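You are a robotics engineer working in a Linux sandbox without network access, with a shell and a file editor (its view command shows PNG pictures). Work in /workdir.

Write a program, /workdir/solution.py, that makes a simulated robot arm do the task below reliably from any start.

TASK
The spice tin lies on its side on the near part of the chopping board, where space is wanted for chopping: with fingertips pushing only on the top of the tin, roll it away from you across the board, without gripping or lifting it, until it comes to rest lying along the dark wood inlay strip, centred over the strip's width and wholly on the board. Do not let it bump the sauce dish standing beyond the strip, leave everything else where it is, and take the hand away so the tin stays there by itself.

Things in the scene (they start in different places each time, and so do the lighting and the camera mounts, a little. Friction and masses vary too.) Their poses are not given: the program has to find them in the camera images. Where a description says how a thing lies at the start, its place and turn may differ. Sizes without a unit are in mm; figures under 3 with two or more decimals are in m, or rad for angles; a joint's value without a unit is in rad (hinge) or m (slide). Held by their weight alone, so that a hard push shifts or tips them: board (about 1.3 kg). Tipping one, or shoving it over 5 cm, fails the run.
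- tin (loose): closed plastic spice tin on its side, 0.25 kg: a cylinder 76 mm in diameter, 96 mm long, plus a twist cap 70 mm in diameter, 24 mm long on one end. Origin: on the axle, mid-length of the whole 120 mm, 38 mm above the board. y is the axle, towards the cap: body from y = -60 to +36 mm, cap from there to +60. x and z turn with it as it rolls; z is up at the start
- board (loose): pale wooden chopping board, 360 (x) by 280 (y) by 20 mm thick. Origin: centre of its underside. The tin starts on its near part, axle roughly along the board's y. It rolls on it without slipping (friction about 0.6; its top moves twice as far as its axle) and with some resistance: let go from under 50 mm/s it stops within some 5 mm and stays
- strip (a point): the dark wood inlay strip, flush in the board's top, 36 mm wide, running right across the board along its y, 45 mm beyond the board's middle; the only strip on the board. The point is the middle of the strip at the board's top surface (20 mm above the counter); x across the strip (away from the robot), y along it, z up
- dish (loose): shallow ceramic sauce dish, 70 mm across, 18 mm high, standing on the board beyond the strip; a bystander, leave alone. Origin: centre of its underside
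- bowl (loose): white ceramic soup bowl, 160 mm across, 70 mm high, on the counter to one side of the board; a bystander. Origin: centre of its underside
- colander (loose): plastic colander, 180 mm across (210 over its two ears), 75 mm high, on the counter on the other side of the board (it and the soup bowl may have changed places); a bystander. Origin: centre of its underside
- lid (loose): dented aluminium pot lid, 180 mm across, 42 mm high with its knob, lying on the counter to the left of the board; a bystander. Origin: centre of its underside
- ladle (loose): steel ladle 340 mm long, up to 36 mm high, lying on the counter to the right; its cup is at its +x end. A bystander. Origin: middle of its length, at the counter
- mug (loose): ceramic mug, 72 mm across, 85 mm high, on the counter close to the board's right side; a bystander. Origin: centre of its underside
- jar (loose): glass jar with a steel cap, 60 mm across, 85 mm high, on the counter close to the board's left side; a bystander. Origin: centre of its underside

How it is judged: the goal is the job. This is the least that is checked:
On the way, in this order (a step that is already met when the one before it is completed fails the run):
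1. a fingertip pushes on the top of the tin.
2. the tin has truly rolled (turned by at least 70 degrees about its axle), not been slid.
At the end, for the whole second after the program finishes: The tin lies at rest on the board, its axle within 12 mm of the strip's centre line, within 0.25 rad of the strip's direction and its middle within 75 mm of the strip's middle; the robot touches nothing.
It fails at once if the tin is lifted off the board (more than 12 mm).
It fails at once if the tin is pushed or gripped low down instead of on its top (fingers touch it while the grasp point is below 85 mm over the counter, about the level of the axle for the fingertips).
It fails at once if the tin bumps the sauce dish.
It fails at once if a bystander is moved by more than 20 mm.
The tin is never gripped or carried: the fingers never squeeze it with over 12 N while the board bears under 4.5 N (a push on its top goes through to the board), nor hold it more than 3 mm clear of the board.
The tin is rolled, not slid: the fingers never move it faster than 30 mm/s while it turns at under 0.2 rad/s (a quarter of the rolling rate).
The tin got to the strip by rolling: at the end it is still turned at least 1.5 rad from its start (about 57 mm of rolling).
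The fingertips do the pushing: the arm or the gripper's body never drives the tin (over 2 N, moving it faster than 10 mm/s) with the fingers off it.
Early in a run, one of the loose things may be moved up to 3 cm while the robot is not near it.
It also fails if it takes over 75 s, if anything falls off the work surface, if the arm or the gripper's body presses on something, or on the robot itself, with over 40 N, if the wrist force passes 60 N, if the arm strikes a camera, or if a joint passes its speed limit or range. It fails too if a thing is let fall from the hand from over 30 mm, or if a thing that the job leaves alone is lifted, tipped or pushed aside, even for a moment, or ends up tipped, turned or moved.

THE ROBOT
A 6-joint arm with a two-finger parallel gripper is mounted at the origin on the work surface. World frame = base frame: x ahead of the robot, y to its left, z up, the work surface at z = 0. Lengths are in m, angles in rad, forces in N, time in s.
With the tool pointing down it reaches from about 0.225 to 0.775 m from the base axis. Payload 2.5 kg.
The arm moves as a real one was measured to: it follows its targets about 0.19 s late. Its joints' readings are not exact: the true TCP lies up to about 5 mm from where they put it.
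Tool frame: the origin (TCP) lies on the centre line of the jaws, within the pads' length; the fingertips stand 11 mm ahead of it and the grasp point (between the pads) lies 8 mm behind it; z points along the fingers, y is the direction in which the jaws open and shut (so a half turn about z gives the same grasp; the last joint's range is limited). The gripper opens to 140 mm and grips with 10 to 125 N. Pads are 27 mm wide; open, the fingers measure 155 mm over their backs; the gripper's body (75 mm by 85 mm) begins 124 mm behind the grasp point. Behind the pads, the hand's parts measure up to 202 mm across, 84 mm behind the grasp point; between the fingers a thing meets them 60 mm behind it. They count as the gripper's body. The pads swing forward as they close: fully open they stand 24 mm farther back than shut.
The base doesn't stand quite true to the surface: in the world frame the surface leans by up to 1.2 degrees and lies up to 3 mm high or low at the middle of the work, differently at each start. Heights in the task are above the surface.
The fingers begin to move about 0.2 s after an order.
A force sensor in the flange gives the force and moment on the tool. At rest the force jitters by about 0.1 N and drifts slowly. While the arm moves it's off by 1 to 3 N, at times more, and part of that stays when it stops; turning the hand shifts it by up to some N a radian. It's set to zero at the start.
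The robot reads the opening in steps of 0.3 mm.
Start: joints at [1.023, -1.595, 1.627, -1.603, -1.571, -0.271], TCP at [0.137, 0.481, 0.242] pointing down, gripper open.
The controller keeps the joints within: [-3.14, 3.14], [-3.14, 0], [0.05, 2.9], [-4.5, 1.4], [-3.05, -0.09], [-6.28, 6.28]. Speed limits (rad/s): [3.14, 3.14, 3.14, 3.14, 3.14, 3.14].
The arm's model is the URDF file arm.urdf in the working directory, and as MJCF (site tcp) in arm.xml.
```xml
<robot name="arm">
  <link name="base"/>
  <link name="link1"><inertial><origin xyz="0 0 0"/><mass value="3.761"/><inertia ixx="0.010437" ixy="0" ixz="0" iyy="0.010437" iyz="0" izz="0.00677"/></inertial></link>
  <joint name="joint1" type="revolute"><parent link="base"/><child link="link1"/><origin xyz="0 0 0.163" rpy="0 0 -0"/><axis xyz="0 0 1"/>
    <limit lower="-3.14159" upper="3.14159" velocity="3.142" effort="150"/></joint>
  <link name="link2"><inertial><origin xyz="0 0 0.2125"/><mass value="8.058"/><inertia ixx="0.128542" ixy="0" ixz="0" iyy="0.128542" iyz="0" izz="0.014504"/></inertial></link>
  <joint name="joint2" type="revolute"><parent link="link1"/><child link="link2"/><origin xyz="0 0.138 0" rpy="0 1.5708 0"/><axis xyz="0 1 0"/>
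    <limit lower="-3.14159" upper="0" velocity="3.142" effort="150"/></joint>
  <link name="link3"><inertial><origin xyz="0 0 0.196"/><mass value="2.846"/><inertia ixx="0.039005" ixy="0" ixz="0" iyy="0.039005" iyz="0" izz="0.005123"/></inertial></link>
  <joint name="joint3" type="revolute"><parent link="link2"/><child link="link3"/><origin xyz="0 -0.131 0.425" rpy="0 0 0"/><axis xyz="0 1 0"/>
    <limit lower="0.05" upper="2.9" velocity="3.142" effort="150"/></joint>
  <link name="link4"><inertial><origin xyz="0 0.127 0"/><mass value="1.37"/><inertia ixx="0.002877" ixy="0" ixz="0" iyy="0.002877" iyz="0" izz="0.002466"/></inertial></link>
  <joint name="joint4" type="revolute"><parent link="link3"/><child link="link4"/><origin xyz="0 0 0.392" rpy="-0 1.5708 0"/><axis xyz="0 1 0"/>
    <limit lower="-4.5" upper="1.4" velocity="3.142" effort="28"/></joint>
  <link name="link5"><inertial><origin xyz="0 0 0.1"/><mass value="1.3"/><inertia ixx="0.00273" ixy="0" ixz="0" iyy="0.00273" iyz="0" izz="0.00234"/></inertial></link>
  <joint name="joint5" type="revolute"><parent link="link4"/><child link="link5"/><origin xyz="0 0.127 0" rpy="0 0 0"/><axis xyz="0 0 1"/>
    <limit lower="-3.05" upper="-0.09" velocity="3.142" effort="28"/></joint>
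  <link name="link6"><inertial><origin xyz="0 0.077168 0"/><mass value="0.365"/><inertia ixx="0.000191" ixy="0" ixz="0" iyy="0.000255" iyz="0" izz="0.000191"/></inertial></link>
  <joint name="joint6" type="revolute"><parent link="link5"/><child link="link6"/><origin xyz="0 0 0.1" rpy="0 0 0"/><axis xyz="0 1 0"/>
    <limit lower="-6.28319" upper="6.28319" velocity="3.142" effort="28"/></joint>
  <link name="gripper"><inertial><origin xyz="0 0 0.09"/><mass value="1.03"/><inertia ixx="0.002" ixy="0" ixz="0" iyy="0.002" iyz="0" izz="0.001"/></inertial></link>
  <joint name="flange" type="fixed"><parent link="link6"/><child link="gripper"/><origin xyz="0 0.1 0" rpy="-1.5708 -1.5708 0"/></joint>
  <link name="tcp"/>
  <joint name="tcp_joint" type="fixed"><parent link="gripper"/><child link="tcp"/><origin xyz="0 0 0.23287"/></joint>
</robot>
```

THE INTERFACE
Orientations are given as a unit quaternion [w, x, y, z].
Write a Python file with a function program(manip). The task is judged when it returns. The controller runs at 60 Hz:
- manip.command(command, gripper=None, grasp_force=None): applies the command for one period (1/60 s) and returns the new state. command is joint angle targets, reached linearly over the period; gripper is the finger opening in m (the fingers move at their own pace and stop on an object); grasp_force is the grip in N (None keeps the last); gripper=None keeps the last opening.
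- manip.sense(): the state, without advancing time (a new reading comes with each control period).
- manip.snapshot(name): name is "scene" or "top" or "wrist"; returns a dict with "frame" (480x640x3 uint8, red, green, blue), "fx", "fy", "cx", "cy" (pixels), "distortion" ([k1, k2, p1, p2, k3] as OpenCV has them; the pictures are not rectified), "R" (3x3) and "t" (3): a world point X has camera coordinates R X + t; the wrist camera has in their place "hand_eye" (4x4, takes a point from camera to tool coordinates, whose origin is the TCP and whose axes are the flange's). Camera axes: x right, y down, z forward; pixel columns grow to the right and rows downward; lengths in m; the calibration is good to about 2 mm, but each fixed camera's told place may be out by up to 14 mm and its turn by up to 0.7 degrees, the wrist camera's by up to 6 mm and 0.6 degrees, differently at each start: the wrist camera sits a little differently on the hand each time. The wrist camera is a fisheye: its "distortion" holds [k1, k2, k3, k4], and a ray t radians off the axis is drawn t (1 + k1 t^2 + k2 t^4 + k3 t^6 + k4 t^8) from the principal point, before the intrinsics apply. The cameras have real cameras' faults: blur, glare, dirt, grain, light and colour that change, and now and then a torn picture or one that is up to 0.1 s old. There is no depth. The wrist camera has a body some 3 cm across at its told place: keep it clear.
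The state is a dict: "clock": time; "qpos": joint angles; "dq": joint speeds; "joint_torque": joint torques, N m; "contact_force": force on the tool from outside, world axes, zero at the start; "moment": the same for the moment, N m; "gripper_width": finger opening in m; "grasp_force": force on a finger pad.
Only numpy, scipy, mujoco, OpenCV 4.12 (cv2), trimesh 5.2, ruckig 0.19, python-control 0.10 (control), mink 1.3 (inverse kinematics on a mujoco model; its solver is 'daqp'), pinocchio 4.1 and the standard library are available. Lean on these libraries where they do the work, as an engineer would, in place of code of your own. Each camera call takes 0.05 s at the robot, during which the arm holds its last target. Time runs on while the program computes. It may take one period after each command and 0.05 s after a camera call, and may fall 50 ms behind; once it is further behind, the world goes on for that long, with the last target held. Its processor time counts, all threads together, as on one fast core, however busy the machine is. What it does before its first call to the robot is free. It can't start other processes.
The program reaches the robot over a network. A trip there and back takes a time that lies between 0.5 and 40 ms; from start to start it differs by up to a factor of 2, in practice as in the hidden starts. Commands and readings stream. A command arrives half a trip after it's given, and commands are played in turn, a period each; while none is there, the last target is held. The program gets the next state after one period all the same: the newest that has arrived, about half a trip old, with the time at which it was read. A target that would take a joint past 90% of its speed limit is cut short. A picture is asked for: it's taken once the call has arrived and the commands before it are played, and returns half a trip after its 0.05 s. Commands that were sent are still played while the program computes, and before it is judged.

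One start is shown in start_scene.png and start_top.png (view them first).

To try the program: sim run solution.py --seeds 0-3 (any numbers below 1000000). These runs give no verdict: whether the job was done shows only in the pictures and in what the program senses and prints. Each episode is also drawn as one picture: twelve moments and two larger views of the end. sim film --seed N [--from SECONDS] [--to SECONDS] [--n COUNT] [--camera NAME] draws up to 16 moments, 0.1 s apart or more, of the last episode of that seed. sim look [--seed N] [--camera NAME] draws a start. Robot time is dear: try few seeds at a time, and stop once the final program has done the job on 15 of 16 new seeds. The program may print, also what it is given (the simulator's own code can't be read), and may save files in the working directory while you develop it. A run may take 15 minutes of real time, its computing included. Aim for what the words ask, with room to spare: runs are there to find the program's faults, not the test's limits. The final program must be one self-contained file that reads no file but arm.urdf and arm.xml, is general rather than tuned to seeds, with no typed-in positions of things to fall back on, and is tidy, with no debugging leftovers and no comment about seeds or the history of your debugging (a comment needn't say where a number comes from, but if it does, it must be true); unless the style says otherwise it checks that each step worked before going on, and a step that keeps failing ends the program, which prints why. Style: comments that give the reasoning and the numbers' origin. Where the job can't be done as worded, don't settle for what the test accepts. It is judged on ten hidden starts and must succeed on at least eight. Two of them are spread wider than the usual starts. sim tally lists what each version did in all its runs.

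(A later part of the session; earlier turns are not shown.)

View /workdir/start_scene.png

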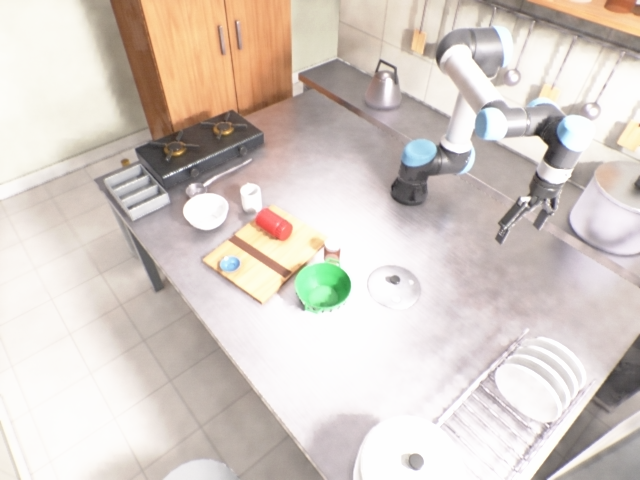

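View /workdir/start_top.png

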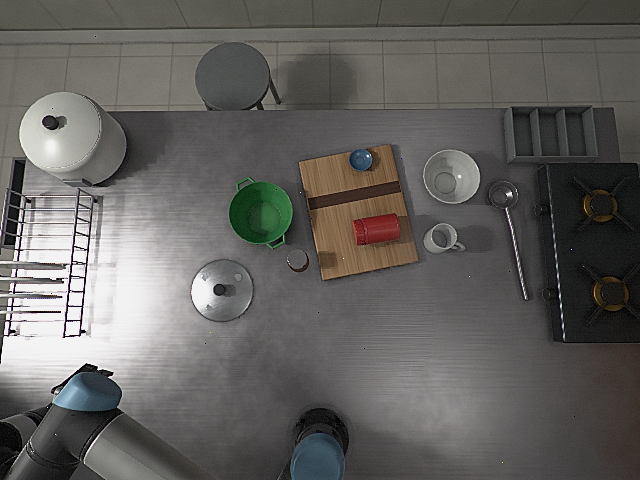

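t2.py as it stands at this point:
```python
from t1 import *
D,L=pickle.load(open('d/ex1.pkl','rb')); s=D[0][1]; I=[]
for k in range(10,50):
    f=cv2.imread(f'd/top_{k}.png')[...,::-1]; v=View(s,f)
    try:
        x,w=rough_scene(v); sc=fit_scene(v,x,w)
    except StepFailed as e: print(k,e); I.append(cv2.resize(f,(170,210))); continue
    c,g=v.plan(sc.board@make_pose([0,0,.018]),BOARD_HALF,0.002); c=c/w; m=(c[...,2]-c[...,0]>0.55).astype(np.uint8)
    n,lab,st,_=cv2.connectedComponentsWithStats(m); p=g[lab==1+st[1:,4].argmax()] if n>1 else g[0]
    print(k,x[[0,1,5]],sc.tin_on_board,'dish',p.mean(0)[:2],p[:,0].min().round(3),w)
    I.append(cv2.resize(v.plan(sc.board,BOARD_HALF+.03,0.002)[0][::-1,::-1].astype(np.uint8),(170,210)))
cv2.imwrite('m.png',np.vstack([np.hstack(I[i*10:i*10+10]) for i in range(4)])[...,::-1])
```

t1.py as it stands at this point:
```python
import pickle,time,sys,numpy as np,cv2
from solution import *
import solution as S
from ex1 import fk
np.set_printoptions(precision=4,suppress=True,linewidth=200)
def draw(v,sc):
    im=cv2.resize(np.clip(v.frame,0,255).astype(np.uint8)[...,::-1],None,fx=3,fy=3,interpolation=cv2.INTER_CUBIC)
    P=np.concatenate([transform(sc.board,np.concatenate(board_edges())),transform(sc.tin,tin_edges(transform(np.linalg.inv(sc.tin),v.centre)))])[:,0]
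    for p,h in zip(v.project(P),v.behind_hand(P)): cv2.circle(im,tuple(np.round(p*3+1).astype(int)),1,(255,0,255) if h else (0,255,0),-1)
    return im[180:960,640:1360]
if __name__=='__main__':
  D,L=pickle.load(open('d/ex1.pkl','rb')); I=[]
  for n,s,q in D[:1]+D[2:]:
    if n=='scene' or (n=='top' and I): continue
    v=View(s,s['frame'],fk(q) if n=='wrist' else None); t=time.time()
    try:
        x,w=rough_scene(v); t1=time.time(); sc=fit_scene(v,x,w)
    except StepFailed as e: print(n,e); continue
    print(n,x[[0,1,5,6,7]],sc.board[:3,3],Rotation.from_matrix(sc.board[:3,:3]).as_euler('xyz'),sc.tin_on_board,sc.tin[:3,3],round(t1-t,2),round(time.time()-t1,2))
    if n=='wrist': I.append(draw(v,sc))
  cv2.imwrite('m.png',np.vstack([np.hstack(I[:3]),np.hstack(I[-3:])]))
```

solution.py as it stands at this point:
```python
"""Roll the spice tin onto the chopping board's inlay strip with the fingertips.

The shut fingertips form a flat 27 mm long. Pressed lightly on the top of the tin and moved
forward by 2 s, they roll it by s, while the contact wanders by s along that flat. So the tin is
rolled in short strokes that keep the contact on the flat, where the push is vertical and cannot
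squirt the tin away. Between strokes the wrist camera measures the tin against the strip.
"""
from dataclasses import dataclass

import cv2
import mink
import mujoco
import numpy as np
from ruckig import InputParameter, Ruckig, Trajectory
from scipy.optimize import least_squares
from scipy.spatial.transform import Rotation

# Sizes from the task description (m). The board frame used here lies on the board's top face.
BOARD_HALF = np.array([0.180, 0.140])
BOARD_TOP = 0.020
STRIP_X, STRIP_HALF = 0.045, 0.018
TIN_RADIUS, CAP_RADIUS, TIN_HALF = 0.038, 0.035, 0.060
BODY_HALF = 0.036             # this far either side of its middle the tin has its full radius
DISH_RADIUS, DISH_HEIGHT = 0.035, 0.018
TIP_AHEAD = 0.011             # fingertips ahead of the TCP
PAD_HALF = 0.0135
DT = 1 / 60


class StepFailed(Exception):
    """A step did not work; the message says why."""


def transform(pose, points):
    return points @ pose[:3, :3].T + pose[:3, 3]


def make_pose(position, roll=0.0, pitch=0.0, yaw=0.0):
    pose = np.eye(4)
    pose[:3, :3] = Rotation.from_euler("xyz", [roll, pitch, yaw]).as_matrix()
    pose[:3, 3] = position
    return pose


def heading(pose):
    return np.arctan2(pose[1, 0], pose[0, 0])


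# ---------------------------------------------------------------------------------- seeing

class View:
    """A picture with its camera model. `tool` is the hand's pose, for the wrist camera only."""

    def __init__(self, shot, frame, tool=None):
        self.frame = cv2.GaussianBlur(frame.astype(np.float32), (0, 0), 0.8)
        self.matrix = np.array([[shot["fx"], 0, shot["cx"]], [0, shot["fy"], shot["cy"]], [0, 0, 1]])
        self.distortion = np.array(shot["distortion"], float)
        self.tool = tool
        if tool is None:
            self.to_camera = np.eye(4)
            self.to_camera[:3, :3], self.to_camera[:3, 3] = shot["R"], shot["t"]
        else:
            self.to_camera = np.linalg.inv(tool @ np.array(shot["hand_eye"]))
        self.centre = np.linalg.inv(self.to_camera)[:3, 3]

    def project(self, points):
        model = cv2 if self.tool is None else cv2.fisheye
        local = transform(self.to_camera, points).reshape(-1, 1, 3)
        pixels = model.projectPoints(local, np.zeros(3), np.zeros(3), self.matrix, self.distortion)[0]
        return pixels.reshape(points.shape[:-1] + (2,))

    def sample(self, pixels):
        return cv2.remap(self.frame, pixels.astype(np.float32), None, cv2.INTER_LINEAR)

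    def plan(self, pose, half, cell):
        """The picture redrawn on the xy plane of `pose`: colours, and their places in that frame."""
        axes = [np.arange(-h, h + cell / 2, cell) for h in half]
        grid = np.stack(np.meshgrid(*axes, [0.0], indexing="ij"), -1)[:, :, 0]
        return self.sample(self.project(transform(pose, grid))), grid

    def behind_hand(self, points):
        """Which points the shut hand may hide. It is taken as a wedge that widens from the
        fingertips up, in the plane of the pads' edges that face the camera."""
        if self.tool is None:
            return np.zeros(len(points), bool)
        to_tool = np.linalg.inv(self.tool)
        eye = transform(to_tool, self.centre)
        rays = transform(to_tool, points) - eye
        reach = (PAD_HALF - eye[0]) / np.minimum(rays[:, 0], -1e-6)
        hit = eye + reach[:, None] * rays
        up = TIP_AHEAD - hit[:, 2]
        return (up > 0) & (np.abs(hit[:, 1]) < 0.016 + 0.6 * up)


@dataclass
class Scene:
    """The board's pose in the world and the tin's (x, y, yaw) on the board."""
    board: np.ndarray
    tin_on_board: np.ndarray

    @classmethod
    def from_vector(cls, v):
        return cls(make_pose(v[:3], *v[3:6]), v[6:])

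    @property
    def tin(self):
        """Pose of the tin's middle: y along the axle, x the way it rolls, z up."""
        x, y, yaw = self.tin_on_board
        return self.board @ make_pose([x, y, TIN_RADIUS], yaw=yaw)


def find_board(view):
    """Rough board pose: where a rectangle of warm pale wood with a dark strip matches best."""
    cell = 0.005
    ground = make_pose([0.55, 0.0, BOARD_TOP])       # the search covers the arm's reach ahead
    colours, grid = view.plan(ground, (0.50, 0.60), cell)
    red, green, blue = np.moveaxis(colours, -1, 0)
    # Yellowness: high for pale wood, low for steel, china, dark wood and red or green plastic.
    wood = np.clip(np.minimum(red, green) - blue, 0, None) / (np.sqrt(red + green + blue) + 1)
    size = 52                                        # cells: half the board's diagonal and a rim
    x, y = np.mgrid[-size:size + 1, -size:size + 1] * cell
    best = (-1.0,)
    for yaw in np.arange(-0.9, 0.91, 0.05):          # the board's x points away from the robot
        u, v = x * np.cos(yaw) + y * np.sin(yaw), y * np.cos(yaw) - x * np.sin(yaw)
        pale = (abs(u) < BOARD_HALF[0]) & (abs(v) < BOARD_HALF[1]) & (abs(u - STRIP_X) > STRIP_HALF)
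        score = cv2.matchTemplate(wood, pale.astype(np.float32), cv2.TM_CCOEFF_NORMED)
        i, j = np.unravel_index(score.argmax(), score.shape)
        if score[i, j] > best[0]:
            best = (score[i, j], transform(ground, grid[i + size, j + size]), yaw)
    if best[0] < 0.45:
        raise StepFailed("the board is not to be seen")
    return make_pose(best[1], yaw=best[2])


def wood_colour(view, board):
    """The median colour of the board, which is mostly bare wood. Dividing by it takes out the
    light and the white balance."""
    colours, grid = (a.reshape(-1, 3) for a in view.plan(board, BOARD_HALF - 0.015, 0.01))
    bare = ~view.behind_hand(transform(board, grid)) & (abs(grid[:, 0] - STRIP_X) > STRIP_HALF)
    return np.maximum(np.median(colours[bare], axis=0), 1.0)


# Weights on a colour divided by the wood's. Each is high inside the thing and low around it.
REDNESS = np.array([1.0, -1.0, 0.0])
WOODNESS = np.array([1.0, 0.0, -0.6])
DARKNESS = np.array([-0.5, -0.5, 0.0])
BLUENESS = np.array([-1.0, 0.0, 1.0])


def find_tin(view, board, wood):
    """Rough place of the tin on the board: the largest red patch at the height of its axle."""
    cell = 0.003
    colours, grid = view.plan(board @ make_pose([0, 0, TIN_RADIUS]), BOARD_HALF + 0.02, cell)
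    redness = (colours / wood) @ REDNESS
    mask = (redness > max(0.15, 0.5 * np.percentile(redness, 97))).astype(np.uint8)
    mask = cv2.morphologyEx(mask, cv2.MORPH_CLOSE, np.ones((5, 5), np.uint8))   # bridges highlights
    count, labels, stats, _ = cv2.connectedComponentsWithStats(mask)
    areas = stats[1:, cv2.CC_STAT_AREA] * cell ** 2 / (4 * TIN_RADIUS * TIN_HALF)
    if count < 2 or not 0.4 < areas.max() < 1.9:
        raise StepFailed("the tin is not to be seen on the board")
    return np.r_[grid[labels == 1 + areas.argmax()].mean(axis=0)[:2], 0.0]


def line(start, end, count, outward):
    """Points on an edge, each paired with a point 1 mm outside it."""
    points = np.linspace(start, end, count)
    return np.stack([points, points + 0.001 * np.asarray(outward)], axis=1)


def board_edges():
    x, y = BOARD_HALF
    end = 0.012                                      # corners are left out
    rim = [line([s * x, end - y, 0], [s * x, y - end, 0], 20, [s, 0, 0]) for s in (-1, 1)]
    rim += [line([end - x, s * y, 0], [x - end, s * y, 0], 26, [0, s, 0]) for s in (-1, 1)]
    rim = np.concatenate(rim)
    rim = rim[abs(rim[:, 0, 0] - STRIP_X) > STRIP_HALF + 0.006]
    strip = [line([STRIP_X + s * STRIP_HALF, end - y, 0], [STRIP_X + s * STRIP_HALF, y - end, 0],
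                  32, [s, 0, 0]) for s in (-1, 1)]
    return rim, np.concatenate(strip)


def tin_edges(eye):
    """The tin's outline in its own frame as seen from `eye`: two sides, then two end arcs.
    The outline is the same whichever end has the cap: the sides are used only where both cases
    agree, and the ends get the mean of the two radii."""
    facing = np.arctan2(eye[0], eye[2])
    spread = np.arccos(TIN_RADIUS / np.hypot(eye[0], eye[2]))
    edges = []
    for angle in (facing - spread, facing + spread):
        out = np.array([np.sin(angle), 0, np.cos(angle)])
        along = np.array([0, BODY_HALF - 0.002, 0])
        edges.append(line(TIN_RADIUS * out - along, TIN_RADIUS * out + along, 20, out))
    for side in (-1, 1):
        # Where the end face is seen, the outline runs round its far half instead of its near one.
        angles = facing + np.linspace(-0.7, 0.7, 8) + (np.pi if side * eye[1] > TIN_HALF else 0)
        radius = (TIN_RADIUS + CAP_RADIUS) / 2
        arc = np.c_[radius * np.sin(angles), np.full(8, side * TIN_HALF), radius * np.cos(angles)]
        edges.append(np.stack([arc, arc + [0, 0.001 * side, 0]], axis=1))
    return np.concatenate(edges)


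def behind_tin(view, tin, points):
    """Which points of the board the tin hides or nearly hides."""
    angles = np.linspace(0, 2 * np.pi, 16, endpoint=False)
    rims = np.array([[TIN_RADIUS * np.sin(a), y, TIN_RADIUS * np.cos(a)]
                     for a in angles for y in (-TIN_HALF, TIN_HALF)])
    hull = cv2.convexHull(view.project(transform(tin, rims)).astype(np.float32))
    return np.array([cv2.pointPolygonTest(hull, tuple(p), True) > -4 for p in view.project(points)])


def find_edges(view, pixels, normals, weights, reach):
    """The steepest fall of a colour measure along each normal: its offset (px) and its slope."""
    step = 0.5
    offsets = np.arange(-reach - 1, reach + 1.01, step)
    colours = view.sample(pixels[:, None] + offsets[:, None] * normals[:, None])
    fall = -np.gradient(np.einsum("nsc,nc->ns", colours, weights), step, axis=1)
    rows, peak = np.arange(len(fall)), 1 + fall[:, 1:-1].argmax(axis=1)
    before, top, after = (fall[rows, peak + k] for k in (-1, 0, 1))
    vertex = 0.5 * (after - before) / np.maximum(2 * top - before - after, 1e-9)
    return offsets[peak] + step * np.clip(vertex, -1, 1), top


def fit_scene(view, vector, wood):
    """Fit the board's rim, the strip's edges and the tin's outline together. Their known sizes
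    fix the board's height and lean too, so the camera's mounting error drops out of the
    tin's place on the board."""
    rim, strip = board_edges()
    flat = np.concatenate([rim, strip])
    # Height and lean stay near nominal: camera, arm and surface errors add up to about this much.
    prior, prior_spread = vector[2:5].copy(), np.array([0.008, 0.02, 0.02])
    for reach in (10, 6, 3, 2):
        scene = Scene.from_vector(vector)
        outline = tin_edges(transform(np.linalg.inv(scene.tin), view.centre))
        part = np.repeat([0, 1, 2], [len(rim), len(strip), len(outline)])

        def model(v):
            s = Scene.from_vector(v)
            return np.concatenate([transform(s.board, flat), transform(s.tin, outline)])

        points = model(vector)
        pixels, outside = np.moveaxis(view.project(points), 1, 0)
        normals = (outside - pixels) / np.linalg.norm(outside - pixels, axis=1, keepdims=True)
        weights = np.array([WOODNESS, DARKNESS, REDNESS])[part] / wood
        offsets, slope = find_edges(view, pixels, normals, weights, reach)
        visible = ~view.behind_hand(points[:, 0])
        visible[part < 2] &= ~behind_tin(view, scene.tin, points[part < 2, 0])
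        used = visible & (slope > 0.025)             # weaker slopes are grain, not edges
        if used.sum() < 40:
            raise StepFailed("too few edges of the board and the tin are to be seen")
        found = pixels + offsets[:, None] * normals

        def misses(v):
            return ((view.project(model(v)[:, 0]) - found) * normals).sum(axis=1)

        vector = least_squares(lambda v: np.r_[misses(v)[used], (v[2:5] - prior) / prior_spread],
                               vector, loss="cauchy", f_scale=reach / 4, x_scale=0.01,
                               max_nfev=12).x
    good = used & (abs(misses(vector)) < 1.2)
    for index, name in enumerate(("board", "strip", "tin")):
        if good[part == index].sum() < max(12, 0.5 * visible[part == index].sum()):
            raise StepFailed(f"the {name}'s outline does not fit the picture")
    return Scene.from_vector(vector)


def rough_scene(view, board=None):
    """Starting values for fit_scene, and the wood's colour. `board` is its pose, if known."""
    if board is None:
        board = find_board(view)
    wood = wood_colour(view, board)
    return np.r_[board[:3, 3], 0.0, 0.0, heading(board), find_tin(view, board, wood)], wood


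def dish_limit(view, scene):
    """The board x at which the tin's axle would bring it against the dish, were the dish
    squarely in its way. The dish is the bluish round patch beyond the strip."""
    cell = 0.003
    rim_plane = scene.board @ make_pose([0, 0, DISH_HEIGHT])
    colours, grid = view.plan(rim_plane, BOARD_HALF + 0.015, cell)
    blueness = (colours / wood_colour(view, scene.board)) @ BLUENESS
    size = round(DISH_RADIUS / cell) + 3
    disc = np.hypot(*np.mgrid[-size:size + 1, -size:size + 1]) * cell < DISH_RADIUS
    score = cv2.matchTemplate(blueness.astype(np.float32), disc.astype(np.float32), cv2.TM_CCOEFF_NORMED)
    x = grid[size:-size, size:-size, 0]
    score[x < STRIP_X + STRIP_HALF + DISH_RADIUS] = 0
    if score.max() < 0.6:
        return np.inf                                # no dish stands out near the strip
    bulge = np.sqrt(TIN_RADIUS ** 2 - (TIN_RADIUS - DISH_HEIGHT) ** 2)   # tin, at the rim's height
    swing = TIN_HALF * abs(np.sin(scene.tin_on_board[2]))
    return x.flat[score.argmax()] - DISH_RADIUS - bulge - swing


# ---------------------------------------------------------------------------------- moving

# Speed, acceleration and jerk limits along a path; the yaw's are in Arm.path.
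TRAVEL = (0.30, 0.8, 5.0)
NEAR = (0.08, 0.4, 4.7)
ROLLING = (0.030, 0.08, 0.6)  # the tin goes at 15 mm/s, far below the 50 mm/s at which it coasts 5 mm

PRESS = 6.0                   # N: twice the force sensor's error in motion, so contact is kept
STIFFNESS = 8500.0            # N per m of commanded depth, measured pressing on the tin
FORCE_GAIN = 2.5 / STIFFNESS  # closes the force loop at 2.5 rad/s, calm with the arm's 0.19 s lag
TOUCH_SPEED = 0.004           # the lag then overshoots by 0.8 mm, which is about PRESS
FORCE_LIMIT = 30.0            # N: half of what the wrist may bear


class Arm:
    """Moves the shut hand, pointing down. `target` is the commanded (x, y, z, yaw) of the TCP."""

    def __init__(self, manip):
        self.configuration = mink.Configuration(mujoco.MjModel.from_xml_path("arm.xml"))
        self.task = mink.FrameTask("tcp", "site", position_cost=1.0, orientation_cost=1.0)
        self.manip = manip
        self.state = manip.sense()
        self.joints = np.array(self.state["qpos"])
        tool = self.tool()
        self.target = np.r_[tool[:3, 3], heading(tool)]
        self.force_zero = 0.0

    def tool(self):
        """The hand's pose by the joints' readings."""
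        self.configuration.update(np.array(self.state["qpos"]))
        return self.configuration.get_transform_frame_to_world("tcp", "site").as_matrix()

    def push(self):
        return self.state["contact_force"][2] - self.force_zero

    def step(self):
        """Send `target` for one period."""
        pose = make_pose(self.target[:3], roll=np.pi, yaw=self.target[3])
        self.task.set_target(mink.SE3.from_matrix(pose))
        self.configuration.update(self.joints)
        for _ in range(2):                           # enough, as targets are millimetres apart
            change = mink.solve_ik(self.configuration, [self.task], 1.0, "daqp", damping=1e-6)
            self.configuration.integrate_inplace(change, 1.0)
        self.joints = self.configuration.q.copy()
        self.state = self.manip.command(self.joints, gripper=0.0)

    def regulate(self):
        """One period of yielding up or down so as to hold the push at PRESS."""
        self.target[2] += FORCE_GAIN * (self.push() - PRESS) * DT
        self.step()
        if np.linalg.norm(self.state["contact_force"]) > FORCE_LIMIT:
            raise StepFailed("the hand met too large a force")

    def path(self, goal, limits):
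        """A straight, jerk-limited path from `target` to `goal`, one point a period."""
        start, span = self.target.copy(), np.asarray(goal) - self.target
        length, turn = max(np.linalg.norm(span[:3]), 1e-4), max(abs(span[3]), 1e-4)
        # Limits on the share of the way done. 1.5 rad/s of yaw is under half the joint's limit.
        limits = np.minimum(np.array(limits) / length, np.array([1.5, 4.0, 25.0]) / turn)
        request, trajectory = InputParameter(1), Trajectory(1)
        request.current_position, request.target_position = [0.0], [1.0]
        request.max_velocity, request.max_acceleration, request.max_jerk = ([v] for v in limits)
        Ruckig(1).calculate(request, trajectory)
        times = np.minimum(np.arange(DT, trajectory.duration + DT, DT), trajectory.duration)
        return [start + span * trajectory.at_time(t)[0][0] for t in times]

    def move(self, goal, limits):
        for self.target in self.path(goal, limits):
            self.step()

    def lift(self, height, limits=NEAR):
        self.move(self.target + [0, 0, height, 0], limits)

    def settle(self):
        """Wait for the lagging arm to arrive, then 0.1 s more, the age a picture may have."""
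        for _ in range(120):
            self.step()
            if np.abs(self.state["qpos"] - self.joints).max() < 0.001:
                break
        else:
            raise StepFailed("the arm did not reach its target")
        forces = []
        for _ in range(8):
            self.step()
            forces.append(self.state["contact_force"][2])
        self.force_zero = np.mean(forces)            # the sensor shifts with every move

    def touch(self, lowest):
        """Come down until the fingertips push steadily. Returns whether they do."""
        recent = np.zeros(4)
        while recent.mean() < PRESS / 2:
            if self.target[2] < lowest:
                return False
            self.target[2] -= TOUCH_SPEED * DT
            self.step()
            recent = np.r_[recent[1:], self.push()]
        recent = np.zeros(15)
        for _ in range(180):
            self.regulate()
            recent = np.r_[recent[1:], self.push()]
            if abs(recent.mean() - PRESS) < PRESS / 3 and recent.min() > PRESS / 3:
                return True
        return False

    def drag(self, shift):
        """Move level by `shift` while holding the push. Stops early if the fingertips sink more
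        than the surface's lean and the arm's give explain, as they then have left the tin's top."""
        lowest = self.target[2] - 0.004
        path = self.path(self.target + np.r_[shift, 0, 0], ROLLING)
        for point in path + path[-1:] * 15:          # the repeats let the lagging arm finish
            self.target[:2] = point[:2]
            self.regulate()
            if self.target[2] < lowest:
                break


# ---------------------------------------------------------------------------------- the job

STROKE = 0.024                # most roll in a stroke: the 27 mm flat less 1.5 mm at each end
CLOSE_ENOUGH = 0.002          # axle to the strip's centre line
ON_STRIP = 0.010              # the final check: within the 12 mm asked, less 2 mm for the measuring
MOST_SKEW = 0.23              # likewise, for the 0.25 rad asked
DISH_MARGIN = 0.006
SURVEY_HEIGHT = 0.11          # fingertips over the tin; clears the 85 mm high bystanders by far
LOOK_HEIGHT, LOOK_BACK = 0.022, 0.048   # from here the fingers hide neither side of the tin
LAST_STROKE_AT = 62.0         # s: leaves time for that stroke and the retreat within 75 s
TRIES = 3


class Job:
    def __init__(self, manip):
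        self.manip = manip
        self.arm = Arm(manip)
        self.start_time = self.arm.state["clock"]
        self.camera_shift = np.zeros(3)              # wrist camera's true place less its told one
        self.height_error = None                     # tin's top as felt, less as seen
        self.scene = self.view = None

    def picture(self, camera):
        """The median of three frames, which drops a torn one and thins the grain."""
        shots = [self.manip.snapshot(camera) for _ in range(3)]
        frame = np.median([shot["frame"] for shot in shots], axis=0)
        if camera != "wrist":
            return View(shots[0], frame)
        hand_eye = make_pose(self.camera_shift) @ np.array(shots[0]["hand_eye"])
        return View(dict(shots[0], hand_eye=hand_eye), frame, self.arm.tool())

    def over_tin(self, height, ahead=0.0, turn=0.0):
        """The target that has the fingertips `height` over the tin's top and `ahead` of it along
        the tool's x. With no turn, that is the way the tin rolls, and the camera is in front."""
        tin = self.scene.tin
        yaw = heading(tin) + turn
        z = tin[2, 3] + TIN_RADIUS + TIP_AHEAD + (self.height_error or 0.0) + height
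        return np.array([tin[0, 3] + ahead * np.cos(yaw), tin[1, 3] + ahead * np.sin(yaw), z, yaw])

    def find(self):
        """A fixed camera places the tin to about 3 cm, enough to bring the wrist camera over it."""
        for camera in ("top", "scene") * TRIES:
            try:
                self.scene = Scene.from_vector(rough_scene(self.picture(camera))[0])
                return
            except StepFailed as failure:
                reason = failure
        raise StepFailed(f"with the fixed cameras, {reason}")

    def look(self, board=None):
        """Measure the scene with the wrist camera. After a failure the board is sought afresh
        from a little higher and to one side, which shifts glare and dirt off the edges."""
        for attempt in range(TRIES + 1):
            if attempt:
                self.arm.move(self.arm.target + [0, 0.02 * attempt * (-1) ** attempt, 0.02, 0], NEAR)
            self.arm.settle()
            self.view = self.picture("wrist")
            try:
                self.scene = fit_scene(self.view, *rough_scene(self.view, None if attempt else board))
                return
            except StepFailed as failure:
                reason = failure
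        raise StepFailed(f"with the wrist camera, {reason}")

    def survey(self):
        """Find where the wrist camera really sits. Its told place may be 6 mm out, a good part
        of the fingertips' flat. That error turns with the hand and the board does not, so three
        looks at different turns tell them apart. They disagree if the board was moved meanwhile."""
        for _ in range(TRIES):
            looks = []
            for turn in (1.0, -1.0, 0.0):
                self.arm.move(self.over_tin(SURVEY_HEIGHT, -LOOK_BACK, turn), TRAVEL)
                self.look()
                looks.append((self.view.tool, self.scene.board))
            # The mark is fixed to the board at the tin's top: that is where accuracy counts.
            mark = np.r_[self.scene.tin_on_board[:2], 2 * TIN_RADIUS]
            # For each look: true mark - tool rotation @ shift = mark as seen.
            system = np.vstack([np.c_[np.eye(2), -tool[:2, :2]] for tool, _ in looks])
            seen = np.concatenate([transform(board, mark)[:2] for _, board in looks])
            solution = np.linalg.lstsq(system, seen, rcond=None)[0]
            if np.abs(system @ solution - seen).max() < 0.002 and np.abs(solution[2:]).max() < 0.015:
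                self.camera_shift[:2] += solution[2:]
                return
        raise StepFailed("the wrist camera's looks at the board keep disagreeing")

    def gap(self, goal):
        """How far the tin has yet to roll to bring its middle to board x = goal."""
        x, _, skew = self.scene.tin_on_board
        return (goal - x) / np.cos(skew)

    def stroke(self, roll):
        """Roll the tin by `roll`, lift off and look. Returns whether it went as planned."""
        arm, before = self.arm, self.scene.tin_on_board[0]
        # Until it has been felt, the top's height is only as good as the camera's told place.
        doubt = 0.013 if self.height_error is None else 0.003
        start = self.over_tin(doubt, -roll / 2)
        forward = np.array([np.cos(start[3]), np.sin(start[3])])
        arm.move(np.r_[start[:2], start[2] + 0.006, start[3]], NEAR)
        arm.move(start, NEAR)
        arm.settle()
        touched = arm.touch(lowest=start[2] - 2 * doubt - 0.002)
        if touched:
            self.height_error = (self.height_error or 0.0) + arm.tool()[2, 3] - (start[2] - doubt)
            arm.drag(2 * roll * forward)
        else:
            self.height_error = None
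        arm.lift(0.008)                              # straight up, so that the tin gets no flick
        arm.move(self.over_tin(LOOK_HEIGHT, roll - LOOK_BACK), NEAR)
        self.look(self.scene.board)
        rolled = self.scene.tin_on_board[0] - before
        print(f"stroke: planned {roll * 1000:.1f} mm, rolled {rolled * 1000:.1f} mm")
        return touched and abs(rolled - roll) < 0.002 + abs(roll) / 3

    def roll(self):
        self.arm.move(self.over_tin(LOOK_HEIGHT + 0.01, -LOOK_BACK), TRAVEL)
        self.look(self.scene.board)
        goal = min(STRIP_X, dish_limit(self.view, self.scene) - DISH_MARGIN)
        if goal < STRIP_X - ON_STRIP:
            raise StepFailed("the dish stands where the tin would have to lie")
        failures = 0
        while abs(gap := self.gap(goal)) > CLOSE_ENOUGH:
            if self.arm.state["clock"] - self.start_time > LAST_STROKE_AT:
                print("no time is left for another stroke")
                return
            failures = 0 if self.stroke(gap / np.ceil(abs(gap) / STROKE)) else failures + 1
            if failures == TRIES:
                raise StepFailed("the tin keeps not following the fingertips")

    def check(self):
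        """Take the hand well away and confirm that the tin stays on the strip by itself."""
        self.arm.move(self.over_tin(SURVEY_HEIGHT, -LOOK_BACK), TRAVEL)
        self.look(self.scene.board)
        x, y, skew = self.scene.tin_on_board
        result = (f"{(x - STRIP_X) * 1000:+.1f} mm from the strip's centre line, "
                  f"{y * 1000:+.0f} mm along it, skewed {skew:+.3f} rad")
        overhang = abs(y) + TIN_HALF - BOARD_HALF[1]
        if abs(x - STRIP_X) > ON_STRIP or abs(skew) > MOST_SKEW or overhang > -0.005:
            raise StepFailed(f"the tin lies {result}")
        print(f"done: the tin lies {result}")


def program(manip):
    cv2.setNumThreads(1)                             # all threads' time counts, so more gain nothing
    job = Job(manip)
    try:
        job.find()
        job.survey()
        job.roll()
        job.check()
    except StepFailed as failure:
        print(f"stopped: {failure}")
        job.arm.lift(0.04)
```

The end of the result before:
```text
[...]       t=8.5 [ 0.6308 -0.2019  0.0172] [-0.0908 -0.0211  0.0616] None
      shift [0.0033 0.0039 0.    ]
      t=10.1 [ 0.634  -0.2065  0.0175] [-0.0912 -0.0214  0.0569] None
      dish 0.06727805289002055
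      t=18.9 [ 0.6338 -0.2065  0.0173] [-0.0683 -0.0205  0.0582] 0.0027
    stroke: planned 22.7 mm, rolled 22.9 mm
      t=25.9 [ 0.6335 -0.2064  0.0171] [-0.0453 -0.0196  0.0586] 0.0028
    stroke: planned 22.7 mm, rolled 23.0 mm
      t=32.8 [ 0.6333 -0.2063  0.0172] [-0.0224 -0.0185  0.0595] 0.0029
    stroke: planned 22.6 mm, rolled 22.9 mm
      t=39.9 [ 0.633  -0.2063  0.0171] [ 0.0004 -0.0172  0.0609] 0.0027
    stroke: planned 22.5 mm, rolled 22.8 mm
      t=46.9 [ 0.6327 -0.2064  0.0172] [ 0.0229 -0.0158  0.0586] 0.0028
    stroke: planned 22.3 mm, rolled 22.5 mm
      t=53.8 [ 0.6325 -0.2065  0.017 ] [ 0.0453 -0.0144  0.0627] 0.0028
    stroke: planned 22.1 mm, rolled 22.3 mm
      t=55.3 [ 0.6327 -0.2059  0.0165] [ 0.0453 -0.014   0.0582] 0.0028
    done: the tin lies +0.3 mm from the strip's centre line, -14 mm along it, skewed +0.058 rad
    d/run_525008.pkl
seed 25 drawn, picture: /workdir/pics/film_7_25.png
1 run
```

```bash
cd /workdir; sim tally; cat > t4.py <<'E'
from t1 import *
import glob,collections
r=np.random.default_rng(0)
D,L=pickle.load(open('d/ex1.pkl','rb'))
s=[d[1] for d in D if d[0]=='scene'][0]
for f in (s['frame'],cv2.imread('start_scene.png')[...,::-1]):
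    try: print('scene cam',rough_scene(View(s,f))[0])
    except StepFailed as e: print(e)
yy,xx=np.mgrid[:480,:640]
def blob(sg): return np.exp(-((xx-r.uniform(250,390))**2+(yy-r.uniform(100,270))**2)/2/sg**2)[...,None]
deg=dict(none=lambda f:f,haze=lambda f:f*.4+70,over=lambda f:f*2.2,dark=lambda f:f*.3+r.normal(size=f.shape)*1.5,blur=lambda f:cv2.GaussianBlur(f,(0,0),2),
 glare=lambda f:f+130*blob(45),dirt=lambda f:f+(np.array([90,85,80])-f)*.85*blob(28),cast=lambda f:f*r.uniform(.7,1.3,3))
for n,d in deg.items():
    E=[];F=collections.Counter();dl=[]
    for p in glob.glob('d/run_*.pkl'):
        for i,(v,s) in enumerate(pickle.load(open(p,'rb'))[1]):
            w=View.__new__(View); w.__dict__=dict(v,frame=np.clip(d(v['frame'].astype(np.float32)),0,255).astype(np.float32))
            try: sc=fit_scene(w,*rough_scene(w,s['board'] if i>2 and i%2 else None)); E.append(abs(sc.tin_on_board-s['tin_on_board']))
            except StepFailed as e: F[str(e)]+=1; continue
            if i==3: dl.append(dish_limit(w,sc))
    print(n,len(E),np.max(E,0),dict(F),np.array(dl))
E
python3 t4.py
```

```text
version 1, ex1.py: 1 runs, on seeds 1; peak wrist force 11 N, highest fall 0 mm, largest shift of a thing to be left alone 0 mm
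version 2, dbg.py: 1 runs, on seeds 28; peak wrist force 9 N, highest fall 0 mm, largest shift of a thing to be left alone 0 mm
version 3, dbg.py: 1 runs, on seeds 28; peak wrist force 9 N, highest fall 0 mm, largest shift of a thing to be left alone 0 mm
version 4, dbg.py: 4 runs, on seeds 11,25,38-39; peak wrist force 10 N, highest fall 0 mm, largest shift of a thing to be left alone 0 mm
The program as it stands hasn't run.
scene cam [ 0.605   0.04    0.02    0.      0.      0.35   -0.0734 -0.015   0.    ]
scene cam [ 0.65   -0.08    0.02    0.      0.      0.2    -0.0687 -0.0412  0.    ]
none 50 [0.0001 0.0002 0.0033] {} [0.0723 0.0684 0.0734 0.0735 0.0673]
haze 41 [0.0022 0.0267 0.0051] {'the tin is not to be seen on the board': 9} [0.0722 0.0734 0.0736 0.0675]
over 21 [0.0036 0.0046 0.0103] {"the board's outline does not fit the picture": 14, 'the board is not to be seen': 13, 'the tin is not to be seen on the board': 1, "the strip's outline does not fit the picture": 1} [0.068  0.0706 0.0671]
dark 50 [0.0017 0.0022 0.0337] {} [0.0733 0.0676 0.0741 0.0734 0.0668]
blur 50 [0.0029 0.001  0.0161] {} [0.0722 0.069  0.0735 0.0736 0.0675]
glare 50 [0.0012 0.001  0.0122] {} [0.0723 0.0684 0.0734 0.0735 0.0673]
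dirt 47 [0.0035 0.0388 0.0241] {'the tin is not to be seen on the board': 1, "the strip's outline does not fit the picture": 1, "the tin's outline does not fit the picture": 1} [0.0722 0.0684 0.0734 0.0735 0.0673]
cast 38 [0.0003 0.001  0.0052] {'the board is not to be seen': 8, 'the tin is not to be seen on the board': 2, "the strip's outline does not fit the picture": 2} [0.0723 0.0684 0.0734 0.0735 0.0673]
```

```bash
cd /workdir; python3 - <<'E'
s=open('solution.py').read()
a=s.index('def find_board'); b=s.index('def wood_colour')
s=s[:a]+'''def offsets_within(radius, cell):
    """The x and y offsets of a square template's cells from its middle."""
    size = int(np.ceil(radius / cell))
    return np.mgrid[-size:size + 1, -size:size + 1] * cell


def best_match(image, grid, template):
    """The correlation at the template's best place in a plan view, and that place."""
    score = cv2.matchTemplate(image.astype(np.float32), template.astype(np.float32),
                              cv2.TM_CCOEFF_NORMED)
    i, j = np.unravel_index(score.argmax(), score.shape)
    return score[i, j], grid[i + template.shape[0] // 2, j + template.shape[1] // 2]


def find_board(view):
    """Rough board pose: where a rectangle of warm pale wood with a dark strip matches best."""
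    cell = 0.005
    ground = make_pose([0.55, 0.0, BOARD_TOP])       # the search covers the arm's reach ahead
    colours, grid = view.plan(ground, (0.50, 0.60), cell)
    grey = np.median(colours[::4, ::4], axis=(0, 1)) + 1     # most of this is the steel counter
    red, green, blue = np.moveaxis(colours / grey, -1, 0)
    # Yellowness: high for pale wood, low for steel, china, dark wood and red or green plastic.
    wood = np.clip(np.minimum(red, green) - blue, 0, None) / np.sqrt(red + green + blue + 0.1)
    x, y = offsets_within(np.hypot(*BOARD_HALF) + 0.03, cell)
    matches = []
    for yaw in np.arange(-0.9, 0.91, 0.05):          # the board's x points away from the robot
        u, v = x * np.cos(yaw) + y * np.sin(yaw), y * np.cos(yaw) - x * np.sin(yaw)
        pale = (abs(u) < BOARD_HALF[0]) & (abs(v) < BOARD_HALF[1]) & (abs(u - STRIP_X) > STRIP_HALF)
        matches.append((*best_match(wood, grid, pale), yaw))
    score, place, yaw = max(matches, key=lambda match: match[0])
    if score < LEAST_MATCH:
        raise StepFailed("the board is not to be seen")
    return make_pose(transform(ground, place), yaw=yaw)


'''+s[b:]
a=s.index('def find_tin'); b=s.index('def line(')
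s=s[:a]+'''def find_tin(view, board, wood):
    """Rough (x, y, yaw) of the tin on the board: a red rectangle at the height of its axle."""
    cell = 0.003
    colours, grid = view.plan(board @ make_pose([0, 0, TIN_RADIUS]), BOARD_HALF + 0.03, cell)
    redness = np.clip((colours / wood) @ REDNESS, 0, None)
    x, y = offsets_within(TIN_HALF + 0.025, cell)
    score, place = best_match(redness, grid, (abs(x) < TIN_RADIUS) & (abs(y) < TIN_HALF + cell))
    if score < LEAST_MATCH:
        raise StepFailed("the tin is not to be seen on the board")
    return np.r_[place[:2], 0.0]


'''+s[b:]
a=s.index('    colours, grid = view.plan(rim_plane'); b=s.index('    bulge =')
s=s[:a]+'''    colours, grid = view.plan(rim_plane, BOARD_HALF + 0.015, cell)
    beyond = grid[:, 0, 0] > STRIP_X + STRIP_HALF - 0.01
    blueness = (colours[beyond] / wood_colour(view, scene.board)) @ BLUENESS
    disc = np.hypot(*offsets_within(DISH_RADIUS + 0.008, cell)) < DISH_RADIUS
    score, place = best_match(blueness, grid[beyond], disc)
    if score < LEAST_MATCH:
        print("the dish is not to be seen near the strip")
        return np.inf
'''+s[b:]
s=s.replace("return x.flat[score.argmax()] - DISH_RADIUS","return place[0] - DISH_RADIUS")
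s=s.replace('''# ---------------------------------------------------------------------------------- seeing
''','''# ---------------------------------------------------------------------------------- seeing

LEAST_MATCH = 0.45            # template correlation below which a thing counts as not seen

''')
s=s.replace('''    edges = []
    for angle in (facing''','''    sides, ends = [], []
    for angle in (facing''').replace("edges.append(line(TIN","sides.append(line(TIN").replace("edges.append(np.stack([arc","ends.append(np.stack([arc").replace("return np.concatenate(edges)","return np.concatenate(sides), np.concatenate(ends)")
s=s.replace('''        outline = tin_edges(transform(np.linalg.inv(scene.tin), view.centre))
        part = np.repeat([0, 1, 2], [len(rim), len(strip), len(outline)])
''','''        sides, ends = tin_edges(transform(np.linalg.inv(scene.tin), view.centre))
        outline = np.concatenate([sides, ends])
        part = np.repeat(range(4), [len(rim), len(strip), len(sides), len(ends)])
''').replace("[WOODNESS, DARKNESS, REDNESS])","[WOODNESS, DARKNESS, REDNESS, REDNESS])").replace("slope > 0.025)  ","slope > 0.015)  ")
s=s.replace('''    for index, name in enumerate(("board", "strip", "tin")):
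        if good[part == index].sum() < max(12, 0.5 * visible[part == index].sum()):
            raise StepFailed(f"the {name}'s outline does not fit the picture")''','''    for index, name in enumerate(("board's edges", "strip's edges", "tin's sides", "tin's ends")):
        if good[part == index].sum() < max(5, 0.4 * visible[part == index].sum()):
            raise StepFailed(f"the {name} do not fit the picture")''')
open('solution.py','w').write(s)
E
sed -i 's/transform(sc.tin,tin_edges(transform(np.linalg.inv(sc.tin),v.centre)))/transform(sc.tin,np.concatenate(tin_edges(transform(np.linalg.inv(sc.tin),v.centre))))/' t1.py
sed -i 's/over=lambda f:f\*2.2/over=lambda f:f*2.2,over2=lambda f:f*1.6/' t4.py; python3 t4.py; python3 t2.py | cut -c1-52 | paste - - 
```

```text
scene cam [ 0.605  0.04   0.02   0.     0.     0.35  -0.072 -0.017  0.   ]
scene cam [ 0.655 -0.08   0.02   0.     0.     0.2   -0.075 -0.041  0.   ]
none 50 [0.002  0.0002 0.0057] {} [0.0722 0.0684 0.0734 0.0735 0.0673]
haze 49 [0.0022 0.0006 0.0067] {"the tin's ends do not fit the picture": 1} [0.0723 0.0683 0.0734 0.0736 0.0673]
over 27 [0.0298 0.0065 0.0252] {'the board is not to be seen': 18, "the strip's edges do not fit the picture": 1, "the board's edges do not fit the picture": 3, 'the tin is not to be seen on the board': 1} [0.0764 0.068  0.0741 0.0736 0.0671]
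over2 49 [0.0016 0.0019 0.0191] {'the board is not to be seen': 1} [0.0722 0.0684 0.0732 0.0736 0.0673]
dark 50 [0.0017 0.0028 0.0256] {} [0.0736 0.0694 0.0741 0.0736 0.0666]
blur 48 [0.0031 0.0011 0.0156] {"the tin's sides do not fit the picture": 2} [0.0722 0.0688 0.0737 0.0737 0.0675]
glare 47 [0.0017 0.0009 0.029 ] {"the tin's sides do not fit the picture": 2, "the tin's ends do not fit the picture": 1} [0.0722 0.0684 0.0734 0.0736 0.0673]
dirt 49 [0.0003 0.0002 0.0055] {"the tin's sides do not fit the picture": 1} [0.0722 0.0684 0.0734 0.0737 0.0673]
cast 50 [0.002  0.0011 0.0063] {} [0.0722 0.0684 0.0734 0.0735 0.0673]
10 [ 0.66  0.05 -0.3 ] [-0.0534 -0.0257  0.0614] dis	11 [ 0.48  -0.005 -0.35 ] [-0.0798  0.0312 -0.0574] 
12 [ 0.56   0.085 -0.25 ] [-0.0637 -0.0171 -0.0753] 	13 [ 0.655  0.07  -0.2  ] [-0.0839  0.0324 -0.0404] 
14 [ 0.66 -0.08  0.25] [-0.0447  0.0005  0.008 ] dis	15 [ 0.55  0.05 -0.4 ] [-0.0493 -0.0234  0.0028] dis
16 [ 0.575 -0.04  -0.1  ] [-0.0464 -0.0331  0.0598] 	17 [ 0.59  -0.025 -0.15 ] [-0.0766 -0.0088  0.0191] 
18 [ 0.62 -0.05 -0.35] [-0.0204  0.0041  0.0041] dis	19 [ 0.525  0.015 -0.35 ] [-0.0677  0.0146  0.0047] 
20 [ 0.62 -0.07  0.  ] [-0.0623 -0.0317  0.0834] dis	21 [ 0.515 -0.065 -0.3  ] [-0.0456  0.0328 -0.0813] 
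22 [ 0.555 -0.015  0.1  ] [-0.0581  0.0341  0.081 ] 	23 [ 0.585  0.08  -0.35 ] [-0.0449  0.0253 -0.0302] 
24 [ 0.61  -0.095 -0.05 ] [-0.0502  0.0032 -0.0879] 	25 [ 0.645 -0.18  -0.1  ] [-0.0902 -0.0228  0.0381] 
26 [ 0.55 -0.09  0.1 ] [-0.0328  0.0006 -0.0588] dis	27 [ 0.6  -0.15 -0.15] [-0.024   0.0184 -0.0689] dis
28 [ 0.615 -0.02  -0.4  ] [-0.0868 -0.012   0.0872] 	29 [ 0.585 -0.085 -0.2  ] [-0.0807 -0.0334 -0.0135] 
30 [0.44  0.085 0.1  ] [-0.0346  0.0273 -0.0797] dis	31 [ 0.6  -0.11 -0.05] [-0.0423 -0.0338 -0.0837] dis
32 [ 0.605  0.11  -0.15 ] [-0.0421  0.0338  0.036 ] 	33 [ 0.58  0.06 -0.25] [-0.0495 -0.0083  0.0278] dis
34 [ 0.61  -0.035  0.05 ] [-0.0556  0.018   0.0602] 	35 [ 0.62 -0.07  0.35] [-0.0833 -0.0363  0.0515] dis
36 [ 0.505 -0.055 -0.1  ] [-0.0417 -0.002   0.059 ] 	37 [ 0.63 -0.04  0.15] [-0.0675 -0.0051 -0.0857] dis
38 [ 0.685 -0.04   0.05 ] [-0.0231 -0.0335 -0.0209] 	39 [ 0.57  -0.065 -0.15 ] [-0.0496  0.0202 -0.0564] 
40 [ 0.485  0.065 -0.35 ] [-0.0419  0.0303 -0.0382] 	41 [0.57  0.025 0.25 ] [-0.0297 -0.0113  0.0263] dis
42 [0.64 0.   0.1 ] [-0.083   0.0323  0.0453] dish [	43 [ 0.555 -0.09   0.2  ] [-0.0491 -0.0211 -0.08  ] 
44 [0.585 0.07  0.35 ] [-0.079   0.0241 -0.0416] dis	45 [ 0.495 -0.085  0.2  ] [-0.0542  0.0173  0.0095] 
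46 [ 0.63  -0.075  0.1  ] [-0.0247 -0.0308  0.0096] 	47 [ 0.475  0.09  -0.3  ] [-0.0226 -0.0097  0.0768] 
48 [0.58  0.045 0.1  ] [-0.0442  0.0253 -0.0019] dis	49 [0.525 0.065 0.1  ] [-0.0423 -0.0331  0.096 ] dis
```

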